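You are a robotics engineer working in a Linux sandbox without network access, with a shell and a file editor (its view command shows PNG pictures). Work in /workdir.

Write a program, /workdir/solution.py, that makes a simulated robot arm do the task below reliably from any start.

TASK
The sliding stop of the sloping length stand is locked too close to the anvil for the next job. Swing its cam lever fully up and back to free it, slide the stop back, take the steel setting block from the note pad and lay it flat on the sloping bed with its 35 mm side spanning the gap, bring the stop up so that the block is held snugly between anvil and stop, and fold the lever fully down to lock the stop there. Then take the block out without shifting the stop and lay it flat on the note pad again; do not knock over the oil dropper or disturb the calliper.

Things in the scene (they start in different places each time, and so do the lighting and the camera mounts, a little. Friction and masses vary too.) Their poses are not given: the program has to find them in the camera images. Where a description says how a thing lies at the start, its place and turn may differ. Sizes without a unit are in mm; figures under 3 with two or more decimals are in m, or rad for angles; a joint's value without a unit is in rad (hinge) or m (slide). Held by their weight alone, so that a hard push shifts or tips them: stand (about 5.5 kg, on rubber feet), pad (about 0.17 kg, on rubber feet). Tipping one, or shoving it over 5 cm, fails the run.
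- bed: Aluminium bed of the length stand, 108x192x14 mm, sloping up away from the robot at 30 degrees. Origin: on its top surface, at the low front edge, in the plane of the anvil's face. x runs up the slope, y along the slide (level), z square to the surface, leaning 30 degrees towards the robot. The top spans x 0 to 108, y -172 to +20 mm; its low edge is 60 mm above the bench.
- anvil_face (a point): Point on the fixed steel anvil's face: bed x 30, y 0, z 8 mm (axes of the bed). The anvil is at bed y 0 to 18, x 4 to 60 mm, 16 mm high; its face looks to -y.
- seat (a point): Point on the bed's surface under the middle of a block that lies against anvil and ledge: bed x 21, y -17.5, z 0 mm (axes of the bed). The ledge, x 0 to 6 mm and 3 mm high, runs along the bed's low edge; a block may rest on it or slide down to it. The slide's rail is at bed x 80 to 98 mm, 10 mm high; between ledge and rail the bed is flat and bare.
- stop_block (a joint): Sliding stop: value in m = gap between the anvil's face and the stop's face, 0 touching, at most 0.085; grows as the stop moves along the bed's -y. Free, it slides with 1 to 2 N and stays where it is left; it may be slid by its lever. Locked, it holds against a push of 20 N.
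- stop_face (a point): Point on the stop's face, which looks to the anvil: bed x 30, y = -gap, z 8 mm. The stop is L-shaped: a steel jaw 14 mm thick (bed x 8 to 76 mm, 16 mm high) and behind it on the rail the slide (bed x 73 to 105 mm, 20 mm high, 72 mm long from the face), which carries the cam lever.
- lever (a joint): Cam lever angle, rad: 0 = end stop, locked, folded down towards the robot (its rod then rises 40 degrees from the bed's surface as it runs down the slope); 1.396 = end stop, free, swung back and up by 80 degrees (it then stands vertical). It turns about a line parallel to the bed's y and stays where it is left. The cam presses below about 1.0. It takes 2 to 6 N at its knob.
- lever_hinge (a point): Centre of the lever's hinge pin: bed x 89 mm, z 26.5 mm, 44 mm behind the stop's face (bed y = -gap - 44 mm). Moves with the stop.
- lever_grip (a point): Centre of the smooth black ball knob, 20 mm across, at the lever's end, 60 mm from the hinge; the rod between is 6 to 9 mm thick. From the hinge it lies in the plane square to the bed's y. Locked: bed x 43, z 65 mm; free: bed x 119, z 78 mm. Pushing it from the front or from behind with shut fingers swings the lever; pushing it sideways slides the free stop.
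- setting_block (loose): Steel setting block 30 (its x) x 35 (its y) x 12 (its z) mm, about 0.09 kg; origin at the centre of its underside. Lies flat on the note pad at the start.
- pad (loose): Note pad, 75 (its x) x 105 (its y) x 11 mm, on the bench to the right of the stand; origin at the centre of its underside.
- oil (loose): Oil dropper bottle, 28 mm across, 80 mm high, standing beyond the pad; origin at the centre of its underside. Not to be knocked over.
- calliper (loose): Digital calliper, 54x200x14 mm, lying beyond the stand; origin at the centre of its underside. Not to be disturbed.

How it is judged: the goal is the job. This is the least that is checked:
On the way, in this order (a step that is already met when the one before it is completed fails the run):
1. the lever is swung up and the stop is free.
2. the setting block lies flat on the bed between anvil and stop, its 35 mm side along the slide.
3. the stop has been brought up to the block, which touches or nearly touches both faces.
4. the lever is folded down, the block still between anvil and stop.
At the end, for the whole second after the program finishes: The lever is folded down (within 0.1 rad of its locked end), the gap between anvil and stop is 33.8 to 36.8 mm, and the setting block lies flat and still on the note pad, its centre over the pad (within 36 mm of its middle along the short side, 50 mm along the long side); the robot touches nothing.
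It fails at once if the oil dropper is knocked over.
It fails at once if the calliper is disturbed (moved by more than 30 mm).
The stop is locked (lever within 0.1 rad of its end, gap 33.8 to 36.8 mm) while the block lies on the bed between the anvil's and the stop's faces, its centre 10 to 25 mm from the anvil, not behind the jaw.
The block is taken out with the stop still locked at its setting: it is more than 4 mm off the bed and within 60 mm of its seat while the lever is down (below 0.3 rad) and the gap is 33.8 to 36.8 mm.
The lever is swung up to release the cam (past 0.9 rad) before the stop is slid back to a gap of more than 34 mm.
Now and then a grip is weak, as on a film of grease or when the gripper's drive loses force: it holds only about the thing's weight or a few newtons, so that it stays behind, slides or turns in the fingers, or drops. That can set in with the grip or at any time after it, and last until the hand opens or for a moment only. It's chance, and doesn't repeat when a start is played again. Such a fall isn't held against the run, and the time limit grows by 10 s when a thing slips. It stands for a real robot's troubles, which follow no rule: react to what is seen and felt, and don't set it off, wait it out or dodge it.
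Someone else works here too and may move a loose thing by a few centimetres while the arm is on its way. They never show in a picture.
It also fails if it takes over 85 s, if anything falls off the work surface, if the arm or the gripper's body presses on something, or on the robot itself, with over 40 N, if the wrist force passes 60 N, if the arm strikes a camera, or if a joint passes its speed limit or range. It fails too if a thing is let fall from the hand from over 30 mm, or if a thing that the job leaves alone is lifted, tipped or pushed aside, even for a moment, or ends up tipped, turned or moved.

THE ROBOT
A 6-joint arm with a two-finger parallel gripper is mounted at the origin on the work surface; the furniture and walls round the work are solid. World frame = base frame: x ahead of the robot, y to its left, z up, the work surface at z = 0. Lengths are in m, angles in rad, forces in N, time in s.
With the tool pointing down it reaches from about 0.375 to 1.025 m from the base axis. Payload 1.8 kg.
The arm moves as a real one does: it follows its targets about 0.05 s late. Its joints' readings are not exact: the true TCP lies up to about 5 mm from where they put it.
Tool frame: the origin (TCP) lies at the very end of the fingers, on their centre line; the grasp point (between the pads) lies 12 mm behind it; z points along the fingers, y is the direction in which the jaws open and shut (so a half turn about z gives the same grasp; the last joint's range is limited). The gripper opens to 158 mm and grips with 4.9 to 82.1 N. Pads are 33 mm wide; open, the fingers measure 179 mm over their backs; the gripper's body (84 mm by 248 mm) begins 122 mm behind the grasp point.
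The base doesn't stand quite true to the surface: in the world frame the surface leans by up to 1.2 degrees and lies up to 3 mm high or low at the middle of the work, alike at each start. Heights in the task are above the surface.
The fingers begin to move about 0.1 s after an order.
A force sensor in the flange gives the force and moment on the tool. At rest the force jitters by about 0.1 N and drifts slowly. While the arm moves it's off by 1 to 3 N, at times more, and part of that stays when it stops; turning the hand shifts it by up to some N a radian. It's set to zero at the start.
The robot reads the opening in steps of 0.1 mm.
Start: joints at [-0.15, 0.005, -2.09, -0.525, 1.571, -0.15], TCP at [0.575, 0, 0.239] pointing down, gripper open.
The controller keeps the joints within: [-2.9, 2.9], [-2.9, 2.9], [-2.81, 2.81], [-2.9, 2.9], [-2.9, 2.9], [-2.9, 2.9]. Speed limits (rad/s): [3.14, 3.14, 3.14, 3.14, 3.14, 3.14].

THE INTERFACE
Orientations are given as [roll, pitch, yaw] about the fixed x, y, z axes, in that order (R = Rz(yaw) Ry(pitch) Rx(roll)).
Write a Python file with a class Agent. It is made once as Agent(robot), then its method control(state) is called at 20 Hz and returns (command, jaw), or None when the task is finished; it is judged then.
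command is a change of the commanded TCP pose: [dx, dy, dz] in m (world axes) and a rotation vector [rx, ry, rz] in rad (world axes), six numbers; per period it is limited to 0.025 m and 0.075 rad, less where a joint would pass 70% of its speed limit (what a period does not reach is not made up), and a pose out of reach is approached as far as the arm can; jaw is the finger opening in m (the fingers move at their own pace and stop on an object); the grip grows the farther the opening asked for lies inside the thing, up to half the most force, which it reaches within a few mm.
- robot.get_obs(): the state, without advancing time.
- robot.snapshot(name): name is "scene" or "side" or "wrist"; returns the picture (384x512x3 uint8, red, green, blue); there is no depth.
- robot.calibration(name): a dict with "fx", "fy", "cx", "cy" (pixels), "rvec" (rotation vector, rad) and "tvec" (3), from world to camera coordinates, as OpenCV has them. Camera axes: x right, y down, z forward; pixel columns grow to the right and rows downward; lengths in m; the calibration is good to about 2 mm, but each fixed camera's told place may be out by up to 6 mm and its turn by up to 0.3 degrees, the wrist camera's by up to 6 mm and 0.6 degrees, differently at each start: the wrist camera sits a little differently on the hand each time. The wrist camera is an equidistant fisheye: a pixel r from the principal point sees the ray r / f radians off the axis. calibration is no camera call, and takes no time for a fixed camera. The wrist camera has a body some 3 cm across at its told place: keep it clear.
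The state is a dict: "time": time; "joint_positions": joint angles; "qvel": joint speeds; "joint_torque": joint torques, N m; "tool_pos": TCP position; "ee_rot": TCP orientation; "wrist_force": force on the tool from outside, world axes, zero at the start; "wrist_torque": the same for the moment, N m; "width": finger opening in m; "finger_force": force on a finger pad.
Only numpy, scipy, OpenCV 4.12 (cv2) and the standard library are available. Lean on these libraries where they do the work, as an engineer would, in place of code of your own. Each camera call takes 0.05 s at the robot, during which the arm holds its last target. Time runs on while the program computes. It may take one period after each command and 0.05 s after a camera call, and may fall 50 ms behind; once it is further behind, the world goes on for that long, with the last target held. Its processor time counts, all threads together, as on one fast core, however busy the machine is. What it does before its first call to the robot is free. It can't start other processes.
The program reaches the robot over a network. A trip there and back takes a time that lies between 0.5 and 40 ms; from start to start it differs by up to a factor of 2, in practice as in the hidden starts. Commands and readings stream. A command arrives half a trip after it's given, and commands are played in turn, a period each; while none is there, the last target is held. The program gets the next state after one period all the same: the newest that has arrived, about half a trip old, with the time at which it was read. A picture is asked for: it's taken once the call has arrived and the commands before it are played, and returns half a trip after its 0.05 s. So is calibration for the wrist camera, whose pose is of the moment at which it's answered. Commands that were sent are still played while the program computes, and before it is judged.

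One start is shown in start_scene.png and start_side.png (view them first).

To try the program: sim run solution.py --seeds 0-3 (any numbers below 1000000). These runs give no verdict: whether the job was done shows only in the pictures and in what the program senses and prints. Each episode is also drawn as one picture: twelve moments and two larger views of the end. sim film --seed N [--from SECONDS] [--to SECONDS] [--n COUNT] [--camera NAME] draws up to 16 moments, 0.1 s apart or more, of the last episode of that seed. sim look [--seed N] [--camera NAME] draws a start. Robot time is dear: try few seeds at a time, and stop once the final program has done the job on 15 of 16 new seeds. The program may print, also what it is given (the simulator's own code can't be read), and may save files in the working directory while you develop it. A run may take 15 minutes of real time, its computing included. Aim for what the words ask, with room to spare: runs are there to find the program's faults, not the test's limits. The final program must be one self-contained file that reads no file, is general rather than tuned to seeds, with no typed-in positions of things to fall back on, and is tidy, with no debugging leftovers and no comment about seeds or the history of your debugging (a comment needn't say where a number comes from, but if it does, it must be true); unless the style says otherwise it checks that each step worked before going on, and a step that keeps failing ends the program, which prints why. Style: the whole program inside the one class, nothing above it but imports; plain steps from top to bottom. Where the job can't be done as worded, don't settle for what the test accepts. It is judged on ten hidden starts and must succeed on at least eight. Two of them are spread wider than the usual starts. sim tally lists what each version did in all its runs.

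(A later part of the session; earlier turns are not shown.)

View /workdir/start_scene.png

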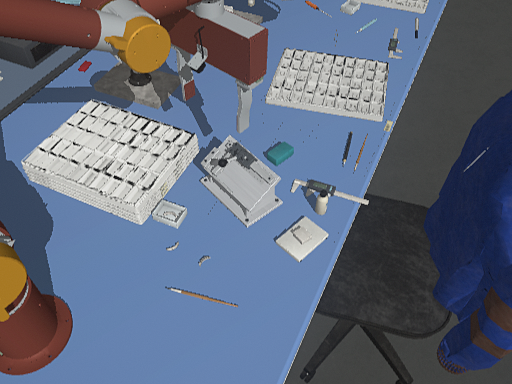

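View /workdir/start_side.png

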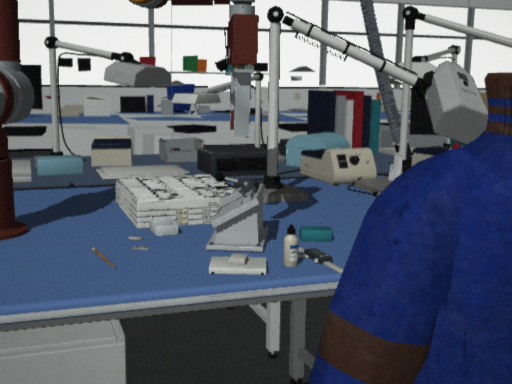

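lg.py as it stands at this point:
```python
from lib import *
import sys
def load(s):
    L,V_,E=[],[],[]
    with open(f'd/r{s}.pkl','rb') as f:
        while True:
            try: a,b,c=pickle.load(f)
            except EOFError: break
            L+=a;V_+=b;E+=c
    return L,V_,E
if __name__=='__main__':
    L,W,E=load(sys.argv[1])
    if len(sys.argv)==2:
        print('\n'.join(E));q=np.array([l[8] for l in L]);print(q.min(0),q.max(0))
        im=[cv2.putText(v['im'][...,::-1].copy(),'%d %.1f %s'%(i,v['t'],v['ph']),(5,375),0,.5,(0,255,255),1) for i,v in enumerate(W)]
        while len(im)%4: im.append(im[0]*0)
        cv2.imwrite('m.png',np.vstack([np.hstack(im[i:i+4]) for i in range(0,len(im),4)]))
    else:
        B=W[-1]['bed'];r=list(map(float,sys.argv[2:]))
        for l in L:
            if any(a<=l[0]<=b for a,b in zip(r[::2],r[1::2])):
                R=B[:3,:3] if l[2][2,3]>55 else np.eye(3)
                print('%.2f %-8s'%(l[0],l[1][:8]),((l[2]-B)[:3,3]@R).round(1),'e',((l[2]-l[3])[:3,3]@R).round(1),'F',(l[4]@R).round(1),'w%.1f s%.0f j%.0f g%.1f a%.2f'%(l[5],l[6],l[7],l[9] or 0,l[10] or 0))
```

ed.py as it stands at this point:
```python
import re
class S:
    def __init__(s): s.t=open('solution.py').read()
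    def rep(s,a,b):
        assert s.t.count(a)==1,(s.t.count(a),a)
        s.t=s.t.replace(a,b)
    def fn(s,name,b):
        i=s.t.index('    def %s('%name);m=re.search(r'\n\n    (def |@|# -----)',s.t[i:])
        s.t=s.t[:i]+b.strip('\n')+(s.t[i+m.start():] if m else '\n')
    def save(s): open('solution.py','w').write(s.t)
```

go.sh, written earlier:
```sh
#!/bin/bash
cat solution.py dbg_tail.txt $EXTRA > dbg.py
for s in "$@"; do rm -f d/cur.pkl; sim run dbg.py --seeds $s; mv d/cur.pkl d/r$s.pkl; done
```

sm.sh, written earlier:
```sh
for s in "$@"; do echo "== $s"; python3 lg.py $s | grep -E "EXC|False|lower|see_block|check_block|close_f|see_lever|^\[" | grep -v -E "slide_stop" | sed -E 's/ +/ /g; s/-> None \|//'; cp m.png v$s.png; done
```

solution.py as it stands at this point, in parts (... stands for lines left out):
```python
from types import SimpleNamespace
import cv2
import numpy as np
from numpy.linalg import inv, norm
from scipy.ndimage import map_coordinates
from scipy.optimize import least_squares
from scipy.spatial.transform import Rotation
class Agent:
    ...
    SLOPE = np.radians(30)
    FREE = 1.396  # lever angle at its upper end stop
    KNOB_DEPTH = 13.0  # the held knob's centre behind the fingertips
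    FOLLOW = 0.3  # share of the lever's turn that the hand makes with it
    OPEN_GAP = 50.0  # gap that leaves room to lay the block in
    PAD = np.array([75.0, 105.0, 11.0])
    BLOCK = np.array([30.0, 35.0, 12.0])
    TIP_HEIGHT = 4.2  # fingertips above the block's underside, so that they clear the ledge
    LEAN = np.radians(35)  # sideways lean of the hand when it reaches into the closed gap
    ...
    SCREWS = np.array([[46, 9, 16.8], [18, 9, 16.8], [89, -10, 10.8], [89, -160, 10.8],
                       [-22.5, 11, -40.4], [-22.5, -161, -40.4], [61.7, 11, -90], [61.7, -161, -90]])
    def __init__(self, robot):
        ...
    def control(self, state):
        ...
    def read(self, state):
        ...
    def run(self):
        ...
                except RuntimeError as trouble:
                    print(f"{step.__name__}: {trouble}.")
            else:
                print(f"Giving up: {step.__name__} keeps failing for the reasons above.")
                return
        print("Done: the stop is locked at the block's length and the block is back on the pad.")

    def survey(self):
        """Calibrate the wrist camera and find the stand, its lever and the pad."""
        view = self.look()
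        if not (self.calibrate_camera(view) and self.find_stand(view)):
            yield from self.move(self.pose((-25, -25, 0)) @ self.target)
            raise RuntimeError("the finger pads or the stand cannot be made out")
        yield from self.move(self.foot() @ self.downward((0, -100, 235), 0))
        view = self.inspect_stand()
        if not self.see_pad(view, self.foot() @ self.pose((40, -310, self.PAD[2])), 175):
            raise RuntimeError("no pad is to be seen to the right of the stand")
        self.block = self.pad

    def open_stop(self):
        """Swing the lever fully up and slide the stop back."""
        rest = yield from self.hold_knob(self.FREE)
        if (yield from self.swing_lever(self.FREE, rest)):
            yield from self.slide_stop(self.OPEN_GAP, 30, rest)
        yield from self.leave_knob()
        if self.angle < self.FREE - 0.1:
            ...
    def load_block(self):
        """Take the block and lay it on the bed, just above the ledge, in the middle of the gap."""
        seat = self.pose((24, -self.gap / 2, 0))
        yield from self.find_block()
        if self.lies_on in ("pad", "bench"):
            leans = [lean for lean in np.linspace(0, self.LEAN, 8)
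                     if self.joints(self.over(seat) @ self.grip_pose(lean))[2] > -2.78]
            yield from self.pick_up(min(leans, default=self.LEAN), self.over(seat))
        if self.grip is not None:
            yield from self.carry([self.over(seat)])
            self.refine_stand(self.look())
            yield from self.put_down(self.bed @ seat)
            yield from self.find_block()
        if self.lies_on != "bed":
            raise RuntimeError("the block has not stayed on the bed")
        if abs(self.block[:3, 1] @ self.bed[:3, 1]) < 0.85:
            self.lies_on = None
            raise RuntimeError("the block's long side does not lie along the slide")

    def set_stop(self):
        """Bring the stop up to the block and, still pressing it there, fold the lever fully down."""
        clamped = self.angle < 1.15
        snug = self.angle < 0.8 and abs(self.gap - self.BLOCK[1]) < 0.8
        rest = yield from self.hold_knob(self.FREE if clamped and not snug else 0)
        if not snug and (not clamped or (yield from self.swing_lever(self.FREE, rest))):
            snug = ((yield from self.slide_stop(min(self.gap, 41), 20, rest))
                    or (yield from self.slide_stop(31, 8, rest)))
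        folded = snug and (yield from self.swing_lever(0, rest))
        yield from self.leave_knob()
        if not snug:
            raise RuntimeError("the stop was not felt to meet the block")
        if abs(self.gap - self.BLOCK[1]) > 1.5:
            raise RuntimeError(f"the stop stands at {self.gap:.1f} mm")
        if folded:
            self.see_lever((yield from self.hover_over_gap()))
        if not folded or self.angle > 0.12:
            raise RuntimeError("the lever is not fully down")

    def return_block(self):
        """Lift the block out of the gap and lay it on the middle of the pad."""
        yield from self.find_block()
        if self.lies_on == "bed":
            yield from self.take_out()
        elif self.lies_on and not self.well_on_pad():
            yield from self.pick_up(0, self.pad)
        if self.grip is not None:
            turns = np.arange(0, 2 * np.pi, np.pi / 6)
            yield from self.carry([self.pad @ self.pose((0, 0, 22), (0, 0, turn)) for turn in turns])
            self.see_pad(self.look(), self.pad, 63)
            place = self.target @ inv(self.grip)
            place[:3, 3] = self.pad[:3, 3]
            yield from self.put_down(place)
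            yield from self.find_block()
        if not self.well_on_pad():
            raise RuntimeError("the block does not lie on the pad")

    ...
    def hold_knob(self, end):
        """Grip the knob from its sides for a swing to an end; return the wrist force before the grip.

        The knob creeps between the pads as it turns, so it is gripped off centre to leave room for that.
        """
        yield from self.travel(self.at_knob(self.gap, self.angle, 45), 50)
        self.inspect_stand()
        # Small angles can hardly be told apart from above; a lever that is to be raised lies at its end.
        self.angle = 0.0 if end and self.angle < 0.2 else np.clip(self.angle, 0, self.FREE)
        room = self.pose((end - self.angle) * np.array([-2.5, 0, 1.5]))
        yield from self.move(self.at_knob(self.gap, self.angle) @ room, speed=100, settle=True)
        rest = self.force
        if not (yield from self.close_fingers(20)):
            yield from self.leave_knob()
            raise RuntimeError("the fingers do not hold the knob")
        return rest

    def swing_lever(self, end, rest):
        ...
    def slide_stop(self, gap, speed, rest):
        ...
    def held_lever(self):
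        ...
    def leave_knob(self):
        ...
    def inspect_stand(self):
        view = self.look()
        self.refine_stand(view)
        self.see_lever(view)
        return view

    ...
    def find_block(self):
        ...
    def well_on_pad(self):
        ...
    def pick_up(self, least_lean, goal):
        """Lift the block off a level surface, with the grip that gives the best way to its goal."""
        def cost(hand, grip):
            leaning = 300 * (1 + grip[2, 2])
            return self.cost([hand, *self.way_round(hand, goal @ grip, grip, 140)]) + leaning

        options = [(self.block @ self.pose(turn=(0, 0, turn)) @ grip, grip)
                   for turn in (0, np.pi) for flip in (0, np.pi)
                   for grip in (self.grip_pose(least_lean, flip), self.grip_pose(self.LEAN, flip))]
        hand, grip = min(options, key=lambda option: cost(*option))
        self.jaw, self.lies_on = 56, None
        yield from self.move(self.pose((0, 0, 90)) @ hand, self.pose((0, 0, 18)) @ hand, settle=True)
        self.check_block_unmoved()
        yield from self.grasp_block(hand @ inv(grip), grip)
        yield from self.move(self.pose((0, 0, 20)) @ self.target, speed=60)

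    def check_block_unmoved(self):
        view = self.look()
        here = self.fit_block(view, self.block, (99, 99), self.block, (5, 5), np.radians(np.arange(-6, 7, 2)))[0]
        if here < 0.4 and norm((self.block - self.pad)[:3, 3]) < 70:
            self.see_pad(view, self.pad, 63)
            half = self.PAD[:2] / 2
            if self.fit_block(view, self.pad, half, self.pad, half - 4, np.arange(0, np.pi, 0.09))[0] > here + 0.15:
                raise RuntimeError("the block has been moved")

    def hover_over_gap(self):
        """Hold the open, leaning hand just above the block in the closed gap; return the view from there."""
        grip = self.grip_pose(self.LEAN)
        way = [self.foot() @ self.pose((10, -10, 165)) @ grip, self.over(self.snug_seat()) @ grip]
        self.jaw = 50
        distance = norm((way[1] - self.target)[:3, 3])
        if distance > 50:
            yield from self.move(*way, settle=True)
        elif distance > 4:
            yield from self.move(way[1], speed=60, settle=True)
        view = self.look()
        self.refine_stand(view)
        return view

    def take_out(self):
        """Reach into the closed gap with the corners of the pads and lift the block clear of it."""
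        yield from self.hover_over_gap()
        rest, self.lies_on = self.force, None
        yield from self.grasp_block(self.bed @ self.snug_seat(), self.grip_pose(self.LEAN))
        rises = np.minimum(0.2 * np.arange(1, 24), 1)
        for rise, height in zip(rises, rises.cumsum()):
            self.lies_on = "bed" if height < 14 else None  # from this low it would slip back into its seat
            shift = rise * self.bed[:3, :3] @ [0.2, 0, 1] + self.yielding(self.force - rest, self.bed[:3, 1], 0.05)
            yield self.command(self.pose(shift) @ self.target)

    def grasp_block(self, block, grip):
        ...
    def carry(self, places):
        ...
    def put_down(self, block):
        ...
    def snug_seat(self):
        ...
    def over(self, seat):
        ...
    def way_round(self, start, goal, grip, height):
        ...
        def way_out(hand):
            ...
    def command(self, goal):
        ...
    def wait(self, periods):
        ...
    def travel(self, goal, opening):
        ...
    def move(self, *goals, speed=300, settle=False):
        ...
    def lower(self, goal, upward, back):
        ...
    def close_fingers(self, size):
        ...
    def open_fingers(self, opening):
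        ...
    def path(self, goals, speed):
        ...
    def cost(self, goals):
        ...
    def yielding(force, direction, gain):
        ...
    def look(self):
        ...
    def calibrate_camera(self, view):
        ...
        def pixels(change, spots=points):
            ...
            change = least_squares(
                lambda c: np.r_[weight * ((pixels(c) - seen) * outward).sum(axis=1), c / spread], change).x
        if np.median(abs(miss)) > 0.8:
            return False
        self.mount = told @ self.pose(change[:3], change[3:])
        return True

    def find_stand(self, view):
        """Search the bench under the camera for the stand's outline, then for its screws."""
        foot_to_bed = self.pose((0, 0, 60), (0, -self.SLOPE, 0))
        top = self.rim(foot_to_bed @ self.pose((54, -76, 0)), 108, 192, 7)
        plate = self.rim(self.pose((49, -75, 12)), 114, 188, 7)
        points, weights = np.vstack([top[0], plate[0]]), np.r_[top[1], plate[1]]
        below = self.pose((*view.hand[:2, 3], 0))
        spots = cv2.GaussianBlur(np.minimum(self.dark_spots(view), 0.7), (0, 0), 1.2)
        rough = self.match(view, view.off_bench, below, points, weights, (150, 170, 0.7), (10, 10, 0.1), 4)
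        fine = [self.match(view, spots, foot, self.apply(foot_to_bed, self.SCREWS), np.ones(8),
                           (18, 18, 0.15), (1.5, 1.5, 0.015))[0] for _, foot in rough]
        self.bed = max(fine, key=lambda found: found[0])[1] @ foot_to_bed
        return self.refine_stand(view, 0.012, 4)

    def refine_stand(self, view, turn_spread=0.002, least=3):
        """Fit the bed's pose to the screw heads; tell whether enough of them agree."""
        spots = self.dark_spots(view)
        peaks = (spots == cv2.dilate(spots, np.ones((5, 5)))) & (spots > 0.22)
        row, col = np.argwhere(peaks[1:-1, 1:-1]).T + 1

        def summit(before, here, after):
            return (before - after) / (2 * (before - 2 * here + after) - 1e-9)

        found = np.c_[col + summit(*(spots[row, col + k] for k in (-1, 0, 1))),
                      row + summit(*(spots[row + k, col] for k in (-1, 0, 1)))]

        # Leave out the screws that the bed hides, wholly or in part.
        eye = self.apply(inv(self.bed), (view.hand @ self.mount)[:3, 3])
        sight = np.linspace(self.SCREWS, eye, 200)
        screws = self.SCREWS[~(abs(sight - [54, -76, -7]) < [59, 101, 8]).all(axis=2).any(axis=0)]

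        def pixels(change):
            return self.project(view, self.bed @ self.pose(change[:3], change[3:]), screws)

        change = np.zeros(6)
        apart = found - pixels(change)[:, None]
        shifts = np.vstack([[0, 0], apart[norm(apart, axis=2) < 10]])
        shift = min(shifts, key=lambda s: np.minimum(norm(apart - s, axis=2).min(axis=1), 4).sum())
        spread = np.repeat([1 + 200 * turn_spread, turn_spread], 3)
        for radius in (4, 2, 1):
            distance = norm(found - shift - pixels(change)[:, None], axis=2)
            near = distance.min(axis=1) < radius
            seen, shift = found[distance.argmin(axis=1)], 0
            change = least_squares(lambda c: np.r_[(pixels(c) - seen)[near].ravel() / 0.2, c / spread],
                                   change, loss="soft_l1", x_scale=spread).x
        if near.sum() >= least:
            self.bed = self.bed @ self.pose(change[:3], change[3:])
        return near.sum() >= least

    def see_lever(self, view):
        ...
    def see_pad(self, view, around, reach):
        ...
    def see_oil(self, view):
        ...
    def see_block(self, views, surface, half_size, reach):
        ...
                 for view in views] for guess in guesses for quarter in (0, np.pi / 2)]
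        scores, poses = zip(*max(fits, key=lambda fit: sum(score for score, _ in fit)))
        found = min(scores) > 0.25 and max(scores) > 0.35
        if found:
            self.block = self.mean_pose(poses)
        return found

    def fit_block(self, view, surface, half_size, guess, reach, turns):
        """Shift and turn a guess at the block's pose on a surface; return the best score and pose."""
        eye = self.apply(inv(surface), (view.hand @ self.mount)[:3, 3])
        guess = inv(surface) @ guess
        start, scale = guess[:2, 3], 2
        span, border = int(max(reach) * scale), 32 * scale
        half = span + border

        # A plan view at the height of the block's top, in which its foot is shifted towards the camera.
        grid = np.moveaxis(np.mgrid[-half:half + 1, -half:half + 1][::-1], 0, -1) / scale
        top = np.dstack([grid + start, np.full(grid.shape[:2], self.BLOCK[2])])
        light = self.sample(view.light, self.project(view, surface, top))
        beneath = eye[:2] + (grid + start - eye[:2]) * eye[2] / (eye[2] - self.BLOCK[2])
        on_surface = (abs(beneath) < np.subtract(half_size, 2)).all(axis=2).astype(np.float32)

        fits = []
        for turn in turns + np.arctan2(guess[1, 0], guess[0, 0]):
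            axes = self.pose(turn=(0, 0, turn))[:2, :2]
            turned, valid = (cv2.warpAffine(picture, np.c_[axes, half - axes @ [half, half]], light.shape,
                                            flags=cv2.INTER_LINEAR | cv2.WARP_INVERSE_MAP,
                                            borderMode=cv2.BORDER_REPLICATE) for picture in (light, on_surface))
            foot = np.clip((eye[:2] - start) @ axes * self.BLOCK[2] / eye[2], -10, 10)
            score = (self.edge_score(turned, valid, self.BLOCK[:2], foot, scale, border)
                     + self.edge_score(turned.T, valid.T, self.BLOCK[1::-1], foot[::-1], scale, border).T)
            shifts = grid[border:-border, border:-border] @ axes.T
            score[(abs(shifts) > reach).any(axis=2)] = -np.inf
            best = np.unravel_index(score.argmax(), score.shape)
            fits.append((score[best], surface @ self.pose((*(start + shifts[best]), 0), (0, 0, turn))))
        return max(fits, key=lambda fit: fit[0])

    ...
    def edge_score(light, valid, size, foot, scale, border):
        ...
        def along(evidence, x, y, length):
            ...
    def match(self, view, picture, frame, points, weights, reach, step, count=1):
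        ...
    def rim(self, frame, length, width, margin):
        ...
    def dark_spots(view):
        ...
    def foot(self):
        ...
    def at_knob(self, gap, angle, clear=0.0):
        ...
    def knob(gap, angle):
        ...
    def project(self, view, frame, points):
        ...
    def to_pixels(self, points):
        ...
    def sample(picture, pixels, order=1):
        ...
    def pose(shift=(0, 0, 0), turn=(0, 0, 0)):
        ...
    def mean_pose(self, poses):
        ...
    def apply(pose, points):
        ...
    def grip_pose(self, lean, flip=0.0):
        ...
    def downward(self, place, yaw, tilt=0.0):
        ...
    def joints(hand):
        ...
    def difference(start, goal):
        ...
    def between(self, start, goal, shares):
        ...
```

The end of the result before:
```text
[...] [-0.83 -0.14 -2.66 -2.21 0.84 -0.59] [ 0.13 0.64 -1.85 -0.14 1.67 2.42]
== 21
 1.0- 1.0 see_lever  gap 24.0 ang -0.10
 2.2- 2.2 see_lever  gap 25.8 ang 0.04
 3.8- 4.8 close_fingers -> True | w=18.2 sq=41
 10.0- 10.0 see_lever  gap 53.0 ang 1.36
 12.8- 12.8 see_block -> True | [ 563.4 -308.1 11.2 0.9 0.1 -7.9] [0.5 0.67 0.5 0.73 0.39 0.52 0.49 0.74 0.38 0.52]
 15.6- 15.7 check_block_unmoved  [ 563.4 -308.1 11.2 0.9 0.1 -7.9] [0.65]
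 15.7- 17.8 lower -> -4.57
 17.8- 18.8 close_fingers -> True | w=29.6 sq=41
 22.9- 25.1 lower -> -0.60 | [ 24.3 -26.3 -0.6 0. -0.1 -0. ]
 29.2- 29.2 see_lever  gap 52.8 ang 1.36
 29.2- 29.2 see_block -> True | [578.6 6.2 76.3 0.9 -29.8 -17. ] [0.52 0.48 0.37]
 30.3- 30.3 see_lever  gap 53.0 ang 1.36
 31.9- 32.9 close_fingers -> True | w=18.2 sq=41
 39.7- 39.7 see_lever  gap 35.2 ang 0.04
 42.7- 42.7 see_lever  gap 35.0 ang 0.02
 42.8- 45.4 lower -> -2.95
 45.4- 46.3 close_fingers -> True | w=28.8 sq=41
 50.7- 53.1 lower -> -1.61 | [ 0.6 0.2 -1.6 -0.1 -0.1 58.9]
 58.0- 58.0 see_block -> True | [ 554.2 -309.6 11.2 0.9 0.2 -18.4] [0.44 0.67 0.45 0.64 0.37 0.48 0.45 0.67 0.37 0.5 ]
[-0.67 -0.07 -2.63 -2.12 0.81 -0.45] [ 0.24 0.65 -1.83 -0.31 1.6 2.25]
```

```bash
cd /workdir; python3 lg.py 6 | grep swing; python3 lg.py 6 7.2 8.6 37.6 38.6; python3 lg.py 21 7.5 8.4 | awk 'NR%2'; python3 - <<'E'
from ed import S
s=S()
s.fn('survey','''
    def survey(self):
        """Calibrate the wrist camera and find the stand, its lever and the pad."""
        if self.bed is None:
            view = self.look()
            if not (self.calibrate_camera(view) and self.find_stand(view)):
                yield from self.move(self.pose((-25, -25, 0)) @ self.target)
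                raise RuntimeError("the finger pads or the stand cannot be made out")
        yield from self.move(self.foot() @ self.downward((0, -100, 235), 0))
        view = self.inspect_stand()
        if not self.see_pad(view, self.foot() @ self.pose((40, -310, self.PAD[2])), 175):
            raise RuntimeError("no pad is to be seen to the right of the stand")
        self.block = self.pad
''')
s.fn('inspect_stand','''
    def inspect_stand(self, least=4):
        """Look at the stand and its lever; search for it anew if fewer screws than that are in place."""
        view, before = self.look(), self.bed
        if not self.refine_stand(view, 0.002, least):
            self.find_stand(view)
        self.see_lever(view)
        if norm(self.apply(self.bed - before, self.SCREWS), axis=1).max() > 8:
            if self.lies_on == "bed":
                self.block = self.bed @ inv(before) @ self.block
            raise RuntimeError("the stand has been moved")
        return view
''')
s.rep('''            self.refine_stand(self.look())
            yield from self.put_down''','''            self.inspect_stand(3)
            yield from self.put_down''')
s.rep('''        view = self.look()
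        self.refine_stand(view)
        return view
''','''        self.inspect_stand(3)
''')
s.rep('''closed gap; return the view from there."""''','''closed gap, and look from there."""''')
s.rep('self.see_lever((yield from self.hover_over_gap()))','yield from self.hover_over_gap()')
s.fn('find_stand','''
    def find_stand(self, view):
        """Search the bench for the stand's outline, then for its screws; tell whether it was found."""
        known = self.bed
        around = self.pose((*view.hand[:2, 3], 0)) if known is None else self.foot()
        foot_to_bed = self.pose((0, 0, 60), (0, -self.SLOPE, 0))
        top = self.rim(foot_to_bed @ self.pose((54, -76, 0)), 108, 192, 7)
        plate = self.rim(self.pose((49, -75, 12)), 114, 188, 7)
        rough = self.match(view, view.off_bench, around, np.vstack([top[0], plate[0]]), np.r_[top[1], plate[1]],
                           (190, 170, 0.7) if known is None else (70, 70, 0.4), (10, 10, 0.1), 4)
        spots = cv2.GaussianBlur(np.minimum(self.dark_spots(view), 0.7), (0, 0), 1.2)
        fine = [self.match(view, spots, foot, self.apply(foot_to_bed, self.SCREWS), np.ones(8),
                           (18, 18, 0.15), (1.5, 1.5, 0.015))[0] for _, foot in rough]
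        self.bed = max(fine, key=lambda found: found[0])[1] @ foot_to_bed
        if self.refine_stand(view, 0.012 if known is None else 0.005, 4):
            return True
        self.bed = known
        return False
''')
s.rep('def refine_stand(self, view, turn_spread=0.002, least=3):','def refine_stand(self, view, turn_spread, least):')
s.rep('''            yield from self.put_down(place)
''','''            yield from self.put_down(place)
            if self.rate_block(self.look(), place) > 0.45:
                self.lies_on = "pad"
''')
s.fn('check_block_unmoved','''
    def check_block_unmoved(self):
        view = self.look()
        here = self.rate_block(view, self.block)
        if here < 0.45 and norm((self.block - self.pad)[:3, 3]) < 70:
            before, half = self.pad, self.PAD[:2] / 2
            self.see_pad(view, before, 63)
            elsewhere = self.fit_block(view, self.pad, half, self.pad, half - 4, np.arange(0, np.pi, 0.09))[0]
            if elsewhere > here + 0.15 or norm((self.pad - before)[:3, 3]) > 10:
                raise RuntimeError("the block has been moved")
''')
s.rep('''    def fit_block(''','''    def rate_block(self, view, block):
        """How well the picture shows the block at about this pose."""
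        return self.fit_block(view, block, (99, 99), block, (5, 5), np.radians(np.arange(-6, 7, 2)))[0]

    def fit_block(''')
s.save()
d=open('dbg_tail.txt').read().replace("_n in('refine_stand',","_n in('refine_stand','rate_block',").replace("' | '+_f(s.pad) if n=='see_pad'","' | '+_f(s.oil) if n=='see_oil' else ' | '+_f(s.pad) if n=='see_pad'");open('dbg_tail.txt','w').write(d)
E
sed -i 's/check_block|/check_block|rate_|/' sm.sh
./go.sh 20 4 23; bash sm.sh 20 4 23
```

```text
  5.0-  8.3   swing_lever -> True | gap 21.5 ang 0.00
 34.9- 38.5   swing_lever -> True | gap 53.5 ang 1.34
7.22 swing_le [ 97.2 -65.3  78.9] e [-6.   0.2  1.8] F [-4.8  0.  -2.8] w18.2 s41 j10 g21.5 a0.00
7.28 swing_le [ 98.8 -65.2  78.5] e [-5.9  0.2  1.8] F [-4.4 -0.1 -2.3] w18.2 s41 j10 g21.5 a0.00
7.33 swing_le [100.5 -65.2  78.1] e [-5.5  0.2  1.8] F [-4.7  0.3 -1.6] w18.2 s41 j10 g21.5 a0.00
7.38 swing_le [102.1 -65.2  77.6] e [-4.8  0.3  1.7] F [-4.7 -0.4 -2.2] w18.2 s41 j10 g21.5 a0.00
7.42 swing_le [103.9 -65.2  77. ] e [-3.7  0.3  1.4] F [-4.1  1.  -2.1] w18.2 s41 j10 g21.5 a0.00
7.47 swing_le [105.4 -65.2  76.4] e [-2.6  0.3  1.1] F [-4.4  0.  -1.9] w18.2 s41 j10 g21.5 a0.00
7.53 swing_le [106.6 -65.2  75.8] e [-1.9  0.3  0.8] F [-3.8 -0.  -1.4] w18.2 s41 j10 g21.5 a0.00
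7.58 swing_le [107.4 -65.2  75.5] e [-1.5  0.3  0.7] F [-3.7 -0.1 -0.4] w18.2 s41 j10 g21.5 a0.00
7.62 swing_le [108.1 -65.2  75.2] e [-1.3  0.3  0.6] F [-3.4  0.5  0.5] w18.2 s41 j10 g21.5 a0.00
7.67 swing_le [108.7 -65.2  74.9] e [-1.2  0.3  0.5] F [-3.6  0.9  0.4] w18.2 s41 j10 g21.5 a0.00
7.72 swing_le [109.3 -65.2  74.6] e [-1.   0.3  0.5] F [-3.4  1.2  1.3] w18.2 s41 j10 g21.5 a0.00
7.78 swing_le [109.9 -65.2  74.3] e [-0.9  0.3  0.4] F [-3.5  0.7  0.9] w18.2 s41 j10 g21.5 a0.00
7.83 swing_le [110.5 -65.2  74. ] e [-0.8  0.3  0.4] F [-3.5  1.   1.2] w18.2 s41 j10 g21.5 a0.00
7.88 swing_le [111.  -65.2  73.7] e [-0.7  0.3  0.3] F [-3.6  1.3  2.1] w18.2 s41 j10 g21.5 a0.00
7.92 swing_le [111.5 -65.2  73.4] e [-0.7  0.3  0.3] F [-3.   0.6  1.9] w18.2 s41 j10 g21.5 a0.00
7.97 swing_le [112.  -65.2  73.2] e [-0.6  0.3  0.3] F [-3.5  0.9  2.7] w18.2 s41 j10 g21.5 a0.00
8.03 swing_le [112.5 -65.2  72.9] e [-0.6  0.3  0.2] F [-3.3  0.7  2.4] w18.2 s41 j10 g21.5 a0.00
8.07 swing_le [112.9 -65.2  72.6] e [-0.6  0.2  0.2] F [-3.3  0.6  2.7] w18.2 s41 j10 g21.5 a0.00
8.12 swing_le [113.4 -65.2  72.4] e [-0.6  0.2  0.2] F [-3.2  0.3  2.8] w18.2 s41 j10 g21.5 a0.00
8.18 swing_le [113.6 -65.3  72.2] e [-0.8  0.1  0.3] F [-3.7  0.4  5.4] w18.2 s41 j10 g21.5 a0.00
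8.22 swing_le [113.8 -65.5  72.1] e [-1.1 -0.1  0.4] F [-4.2  0.7  7.6] w18.2 s41 j10 g21.5 a0.00
8.28 swing_le [113.9 -65.6  71.9] e [ 0.7 -0.1 -0.8] F [-5.   1.2  9.5] w18.2 s41 j10 g21.5 a0.00
8.32 slide_st [114.  -65.7  71.8] e [ 1.   1.3 -1.2] F [-5.   1.3 10.6] w18.2 s41 j10 g21.5 a0.00
8.38 slide_st [113.9 -65.7  72. ] e [ 1.1  2.7 -1.3] F [-4.9  0.6  7.1] w18.2 s41 j10 g21.5 a0.00
8.43 slide_st [113.9 -65.7  71.9] e [ 1.3  4.2 -1.7] F [-4.5  1.7  9.8] w18.2 s41 j10 g21.5 a0.00
8.47 slide_st [113.9 -65.8  72. ] e [ 1.4  5.6 -2. ] F [-4.6  1.5  8.2] w18.2 s41 j10 g21.5 a0.00
8.53 slide_st [113.9 -66.1  71.9] e [ 1.6  6.9 -2.3] F [-4.5  2.1  9.1] w18.2 s41 j10 g21.5 a0.00
8.57 slide_st [113.9 -67.1  72. ] e [ 1.7  7.3 -2.5] F [-4.4  1.9  8.6] w18.2 s41 j10 g21.5 a0.00
37.62 swing_le [ 43.9 -79.8  62.3] e [9.2 4.4 4.2] F [ 6.5 -1.9  4. ] w18.2 s41 j10 g53.5 a1.34
37.67 swing_le [ 43.2 -79.9  61.7] e [8.9 4.3 3.9] F [ 6.3 -1.5  6.7] w18.2 s41 j10 g53.5 a1.34
37.72 swing_le [ 42.7 -79.9  61.2] e [8.7 4.3 3.8] F [ 6.  -2.   8.3] w18.2 s41 j10 g53.5 a1.34
37.77 swing_le [ 42.  -79.9  60.6] e [8.3 4.3 3.7] F [ 6.8 -2.2 -0.6] w18.2 s41 j10 g53.5 a1.34
37.82 swing_le [ 40.4 -80.   59.4] e [6.8 4.2 3.1] F [ 8.1 -1.6 -3.5] w18.2 s41 j10 g53.5 a1.34
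37.87 swing_le [ 40.1 -80.   58.9] e [6.7 4.2 3.1] F [ 7.6 -1.2  0.1] w18.2 s41 j10 g53.5 a1.34
37.92 swing_le [ 39.5 -80.1  58.3] e [6.5 4.2 2.9] F [ 6.  -0.9  3.5] w18.2 s41 j10 g53.5 a1.34
37.97 swing_le [ 39.1 -80.2  57.8] e [6.3 4.  2.9] F [ 7.  -0.9  3.5] w18.2 s41 j10 g53.5 a1.34
38.02 swing_le [ 37.9 -80.1  56.8] e [5.4 4.2 2.4] F [8.  0.6 1.3] w18.2 s41 j10 g53.5 a1.34
38.07 swing_le [ 37.4 -80.2  56.1] e [5.  4.1 2.3] F [8.3 1.1 3.3] w18.2 s41 j10 g53.5 a1.34
38.12 swing_le [ 36.7 -80.3  55.4] e [4.6 3.9 2. ] F [7.9 1.9 0.5] w18.2 s41 j10 g53.5 a1.34
38.17 swing_le [ 35.8 -80.2  54.4] e [3.9 3.9 1.6] F [8.3 2.1 1.7] w18.2 s41 j10 g53.5 a1.34
38.22 swing_le [ 35.8 -80.4  54.2] e [4.2 3.6 1.8] F [6.7 2.5 6.9] w18.2 s41 j10 g53.5 a1.34
38.27 swing_le [ 35.8 -80.3  53.9] e [4.5 3.7 1.9] F [ 5.5  1.9 11.5] w18.2 s41 j10 g53.5 a1.34
38.32 swing_le [ 35.8 -80.5  53.8] e [4.9 3.4 2.1] F [ 6.2  2.4 14.1] w18.2 s41 j10 g53.5 a1.34
38.37 swing_le [ 35.8 -80.4  53.6] e [5.3 3.4 2.3] F [ 5.8  2.5 16.9] w18.2 s41 j10 g53.5 a1.34
38.42 swing_le [ 35.7 -80.3  53.4] e [4.  3.4 0.6] F [ 5.5  3.2 19.8] w18.2 s41 j10 g53.5 a1.34
38.47 leave_kn [ 35.7 -80.4  53.3] e [3.9 3.3 0.5] F [ 6.4  3.2 21.1] w18.2 s41 j10 g53.5 a1.34
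38.52 leave_kn [ 35.8 -80.4  53.5] e [4.  3.4 0.7] F [ 5.6  2.7 13. ] w18.2 s41 j10 g53.5 a1.34
38.57 open_fin [ 35.8 -80.4  53.6] e [4.1 3.4 0.8] F [ 5.4  2.7 14.6] w18.2 s41 j60 g53.5 a1.34
7.53 swing_le [109.7 -69.1  74. ] e [-0.7  0.1  0.6] F [-2.6 -0.7  1.7] w18.2 s41 j10 g25.8 a0.00
7.62 swing_le [110.8 -69.1  73.4] e [-0.5  0.1  0.5] F [-2.5 -0.3  2.6] w18.2 s41 j10 g25.8 a0.00
7.72 swing_le [111.9 -69.1  72.8] e [-0.3  0.1  0.4] F [-1.9 -0.3  3.3] w18.2 s41 j10 g25.8 a0.00
7.83 swing_le [112.9 -69.1  72.3] e [-0.2  0.1  0.4] F [-1.8  0.2  3.6] w18.2 s41 j10 g25.8 a0.00
7.92 swing_le [113.7 -69.1  71.7] e [-0.4  0.1  0.3] F [-2.1  0.1  5.6] w18.2 s41 j10 g25.8 a0.00
8.03 swing_le [114.  -69.   71.5] e [ 1.2  0.1 -0.7] F [-3.6 -0.7 10. ] w18.2 s41 j10 g25.8 a0.00
8.12 slide_st [114.  -69.   71.6] e [ 1.4  3.1 -1.3] F [-3.7 -0.5  7.7] w18.2 s41 j10 g25.8 a0.00
8.22 slide_st [114.  -69.6  71.4] e [ 1.8  5.5 -2.1] F [-4.4  2.5 10.7] w18.2 s41 j10 g25.8 a0.00
8.32 slide_st [114.  -72.6  71.5] e [ 2.   5.5 -2.6] F [-2.9  1.3  7.4] w18.2 s41 j10 g25.8 a0.00
seed 20: ran (73.29 s, 3.45 s of it while the program computed)
  peaks (forces smoothed over 0.04 s; joint_speed as a share of its limit): {'wrist_N': 19.88, 'joint_speed': 0.57}; upsets: ['stand was moved 26 mm at 0.6 s']
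  printed:
    survey: the stand has been moved.
    Done: the stop is locked at the block's length and the block is back on the pad.
seed 20 drawn, picture: /workdir/pics/film_12_20.png
1 run
seed 4: ran (56.52 s, 2.22 s of it while the program computed)
  peaks (forces smoothed over 0.04 s; joint_speed as a share of its limit): {'wrist_N': 21.89, 'joint_speed': 0.57}
  printed:
    Done: the stop is locked at the block's length and the block is back on the pad.
seed 4 drawn, picture: /workdir/pics/film_13_4.png
1 run
seed 23: ran (58.73 s, 2.58 s of it while the program computed)
  peaks (forces smoothed over 0.04 s; joint_speed as a share of its limit): {'wrist_N': 18.35, 'joint_speed': 0.56}; upsets: ['stand was moved 27 mm at 0.6 s']
  printed:
    survey: the stand has been moved.
    Done: the stop is locked at the block's length and the block is back on the pad.
seed 23 drawn, picture: /workdir/pics/film_14_23.png
1 run
== 20
 1.5- 1.5 refine_stand -> False | [428.4 -74.1 64.8 1.5 -30. 4.2]
 1.5- 1.5 see_lever  gap 20.2 ang -0.06
 0.0- 1.5 survey -> EXC the stand has been moved
 2.2- 2.2 see_lever  gap 20.5 ang -0.08
 3.2- 3.2 see_lever  gap 20.8 ang -0.10
 4.8- 5.8 close_fingers -> True | w=18.2 sq=41
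 11.3- 11.3 see_lever  gap 54.8 ang 1.38
 13.9- 13.9 see_block -> True | [ 452.2 -342.6 10. -0.9 1. -123.9] [0.58 0.63 0.61 0.69 0.55 0.51 0.61 0.71 0.55 0.51]
 16.8- 16.8 rate_block -> 0.27
 16.7- 16.8 check_block_unmoved  [ 452.2 -342.6 10. -0.9 1. -123.9] [0.27 0.29]
 16.8- 19.2 lower -> -4.17
 19.2- 20.2 close_fingers -> True | w=29.1 sq=41
 26.9- 26.9 see_lever  gap 1.2 ang 1.24
 26.9- 29.2 lower -> -1.94 | [ 28.1 -28.3 -2. -0.4 0. -0.1]
 33.8- 33.8 see_lever  gap 55.2 ang 1.38
 33.8- 33.8 see_block -> True | [428.8 -86.1 74.8 0.8 -30. 5.3] [0.66 0.62 0.43]
 34.9- 34.9 see_lever  gap 54.8 ang 1.38
 37.8- 38.7 close_fingers -> True | w=18.2 sq=41
 45.1- 45.1 see_lever  gap 35.5 ang 0.00
 50.1- 50.1 see_lever  gap 36.2 ang 0.00
 52.7- 52.7 see_lever  gap 36.0 ang 0.00
 52.7- 55.0 lower -> -2.02
 55.0- 56.0 close_fingers -> True | w=29.1 sq=41
 62.9- 65.2 lower -> -0.59 | [ -0.6 0.2 -0.6 -0. -0. 180. ]
 66.6- 66.6 rate_block -> 0.35
 71.1- 71.1 see_block -> True | [ 433.4 -342.8 10.1 0.4 -1.3 83.6] [0.51 0.76 0.55 0.75 0.46 0.54 0.55 0.76 0.46 0.55]
[-0.83 -0.44 -2.81 -2.9 0.98 -1.73] [-0.01 1.1 -1.67 0.12 1.76 2.65]
== 4
 1.3- 1.3 see_lever  gap 23.2 ang -0.08
 2.5- 2.5 see_lever  gap 24.5 ang 0.04
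 4.1- 5.1 close_fingers -> True | w=18.2 sq=41
 10.5- 10.5 see_lever  gap 54.0 ang 1.36
 13.0- 13.0 see_block -> True | [ 482.6 -257.8 12.7 0.2 1.1 -63.5] [0.91 0.49 0.96 0.51 0.77 0.39 0.96 0.51 0.77 0.39]
 16.3- 16.3 rate_block -> 0.53
 16.2- 16.3 check_block_unmoved  [ 482.6 -257.8 12.7 0.2 1.1 -63.5] [0.53]
 16.3- 18.5 lower -> -5.15
 18.5- 19.4 close_fingers -> True | w=29.6 sq=41
 23.5- 23.5 see_lever  gap 73.2 ang 1.36
 23.5- 25.2 lower -> 4.56 | [ 24.2 -27. 4.5 -0. -0.1 0. ]
 29.4- 29.4 see_lever  gap 54.0 ang 1.36
 29.4- 29.4 see_block -> True | [501.1 -5.2 75.8 0.6 -29.5 -15.2] [0.44 0.4 0.32]
 30.5- 30.5 see_lever  gap 53.8 ang 1.36
 32.1- 33.1 close_fingers -> True | w=18.2 sq=41
 40.0- 40.0 see_lever  gap 36.0 ang 0.02
 43.1- 43.1 see_lever  gap 36.0 ang 0.00
 44.2- 44.2 see_lever  gap 36.0 ang 0.00
 44.2- 46.5 lower -> -1.37
 46.5- 47.5 close_fingers -> True | w=28.7 sq=41
 52.0- 53.9 lower -> 1.93 | [ 0.4 0.7 1.9 0.1 -0. 2.3]
 55.2- 55.2 rate_block -> 0.59
[-0.69 -0.26 -2.8 -2.35 0.81 -1.49] [ 0.25 0.67 -1.85 0. 1.61 2.72]
== 23
 1.2- 1.2 refine_stand -> False | [516.3 33.9 66. 1. -29.7 -15.2]
 1.2- 1.2 see_lever  gap 19.8 ang -0.10
 0.0- 1.2 survey -> EXC the stand has been moved
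 1.9- 1.9 see_lever  gap 20.2 ang -0.08
 3.1- 3.1 see_lever  gap 21.5 ang 0.02
 4.7- 5.6 close_fingers -> True | w=18.2 sq=41
 11.1- 11.1 see_lever  gap 54.0 ang 1.36
 13.8- 13.8 see_block -> True | [ 464.9 -287.3 12.4 -0.4 0.9 -108.1] [0.56 0.79 0.54 0.75 0.41 0.65 0.54 0.75 0.41 0.65]
 16.5- 16.5 rate_block -> 0.39
 16.4- 16.5 check_block_unmoved  [ 464.9 -287.3 12.4 -0.4 0.9 -108.1] [0.39 0.47]
 16.5- 19.1 lower -> -5.27
 19.1- 20.0 close_fingers -> True | w=29.6 sq=41
 24.4- 24.4 see_lever  gap 55.2 ang 1.34
 24.4- 26.7 lower -> -1.24 | [ 24.1 -26.9 -1.2 0. -0.1 -0. ]
 30.9- 30.9 see_lever  gap 54.2 ang 1.36
 30.9- 30.9 see_block -> True | [548.1 21.5 76.1 1.8 -29.5 -16.5] [0.59 0.54 0.41]
 32.0- 32.0 see_lever  gap 54.0 ang 1.36
 33.6- 34.5 close_fingers -> True | w=18.2 sq=41
 41.4- 41.4 see_lever  gap 35.2 ang 0.02
 44.4- 44.4 see_lever  gap 35.8 ang 0.00
 45.1- 45.1 see_lever  gap 35.5 ang 0.00
 45.1- 47.5 lower -> -2.24
 47.5- 49.4 close_fingers -> True | w=28.6 sq=41
 53.8- 56.1 lower -> -1.49 | [ -0.2 -0.2 -1.5 -0.1 -0.1 -118.8]
 57.4- 57.4 rate_block -> 0.60
[-0.72 -0.19 -2.7 -2.19 0.81 -0.5 ] [ 0.27 0.64 -1.93 -0.31 1.6 2.24]
```

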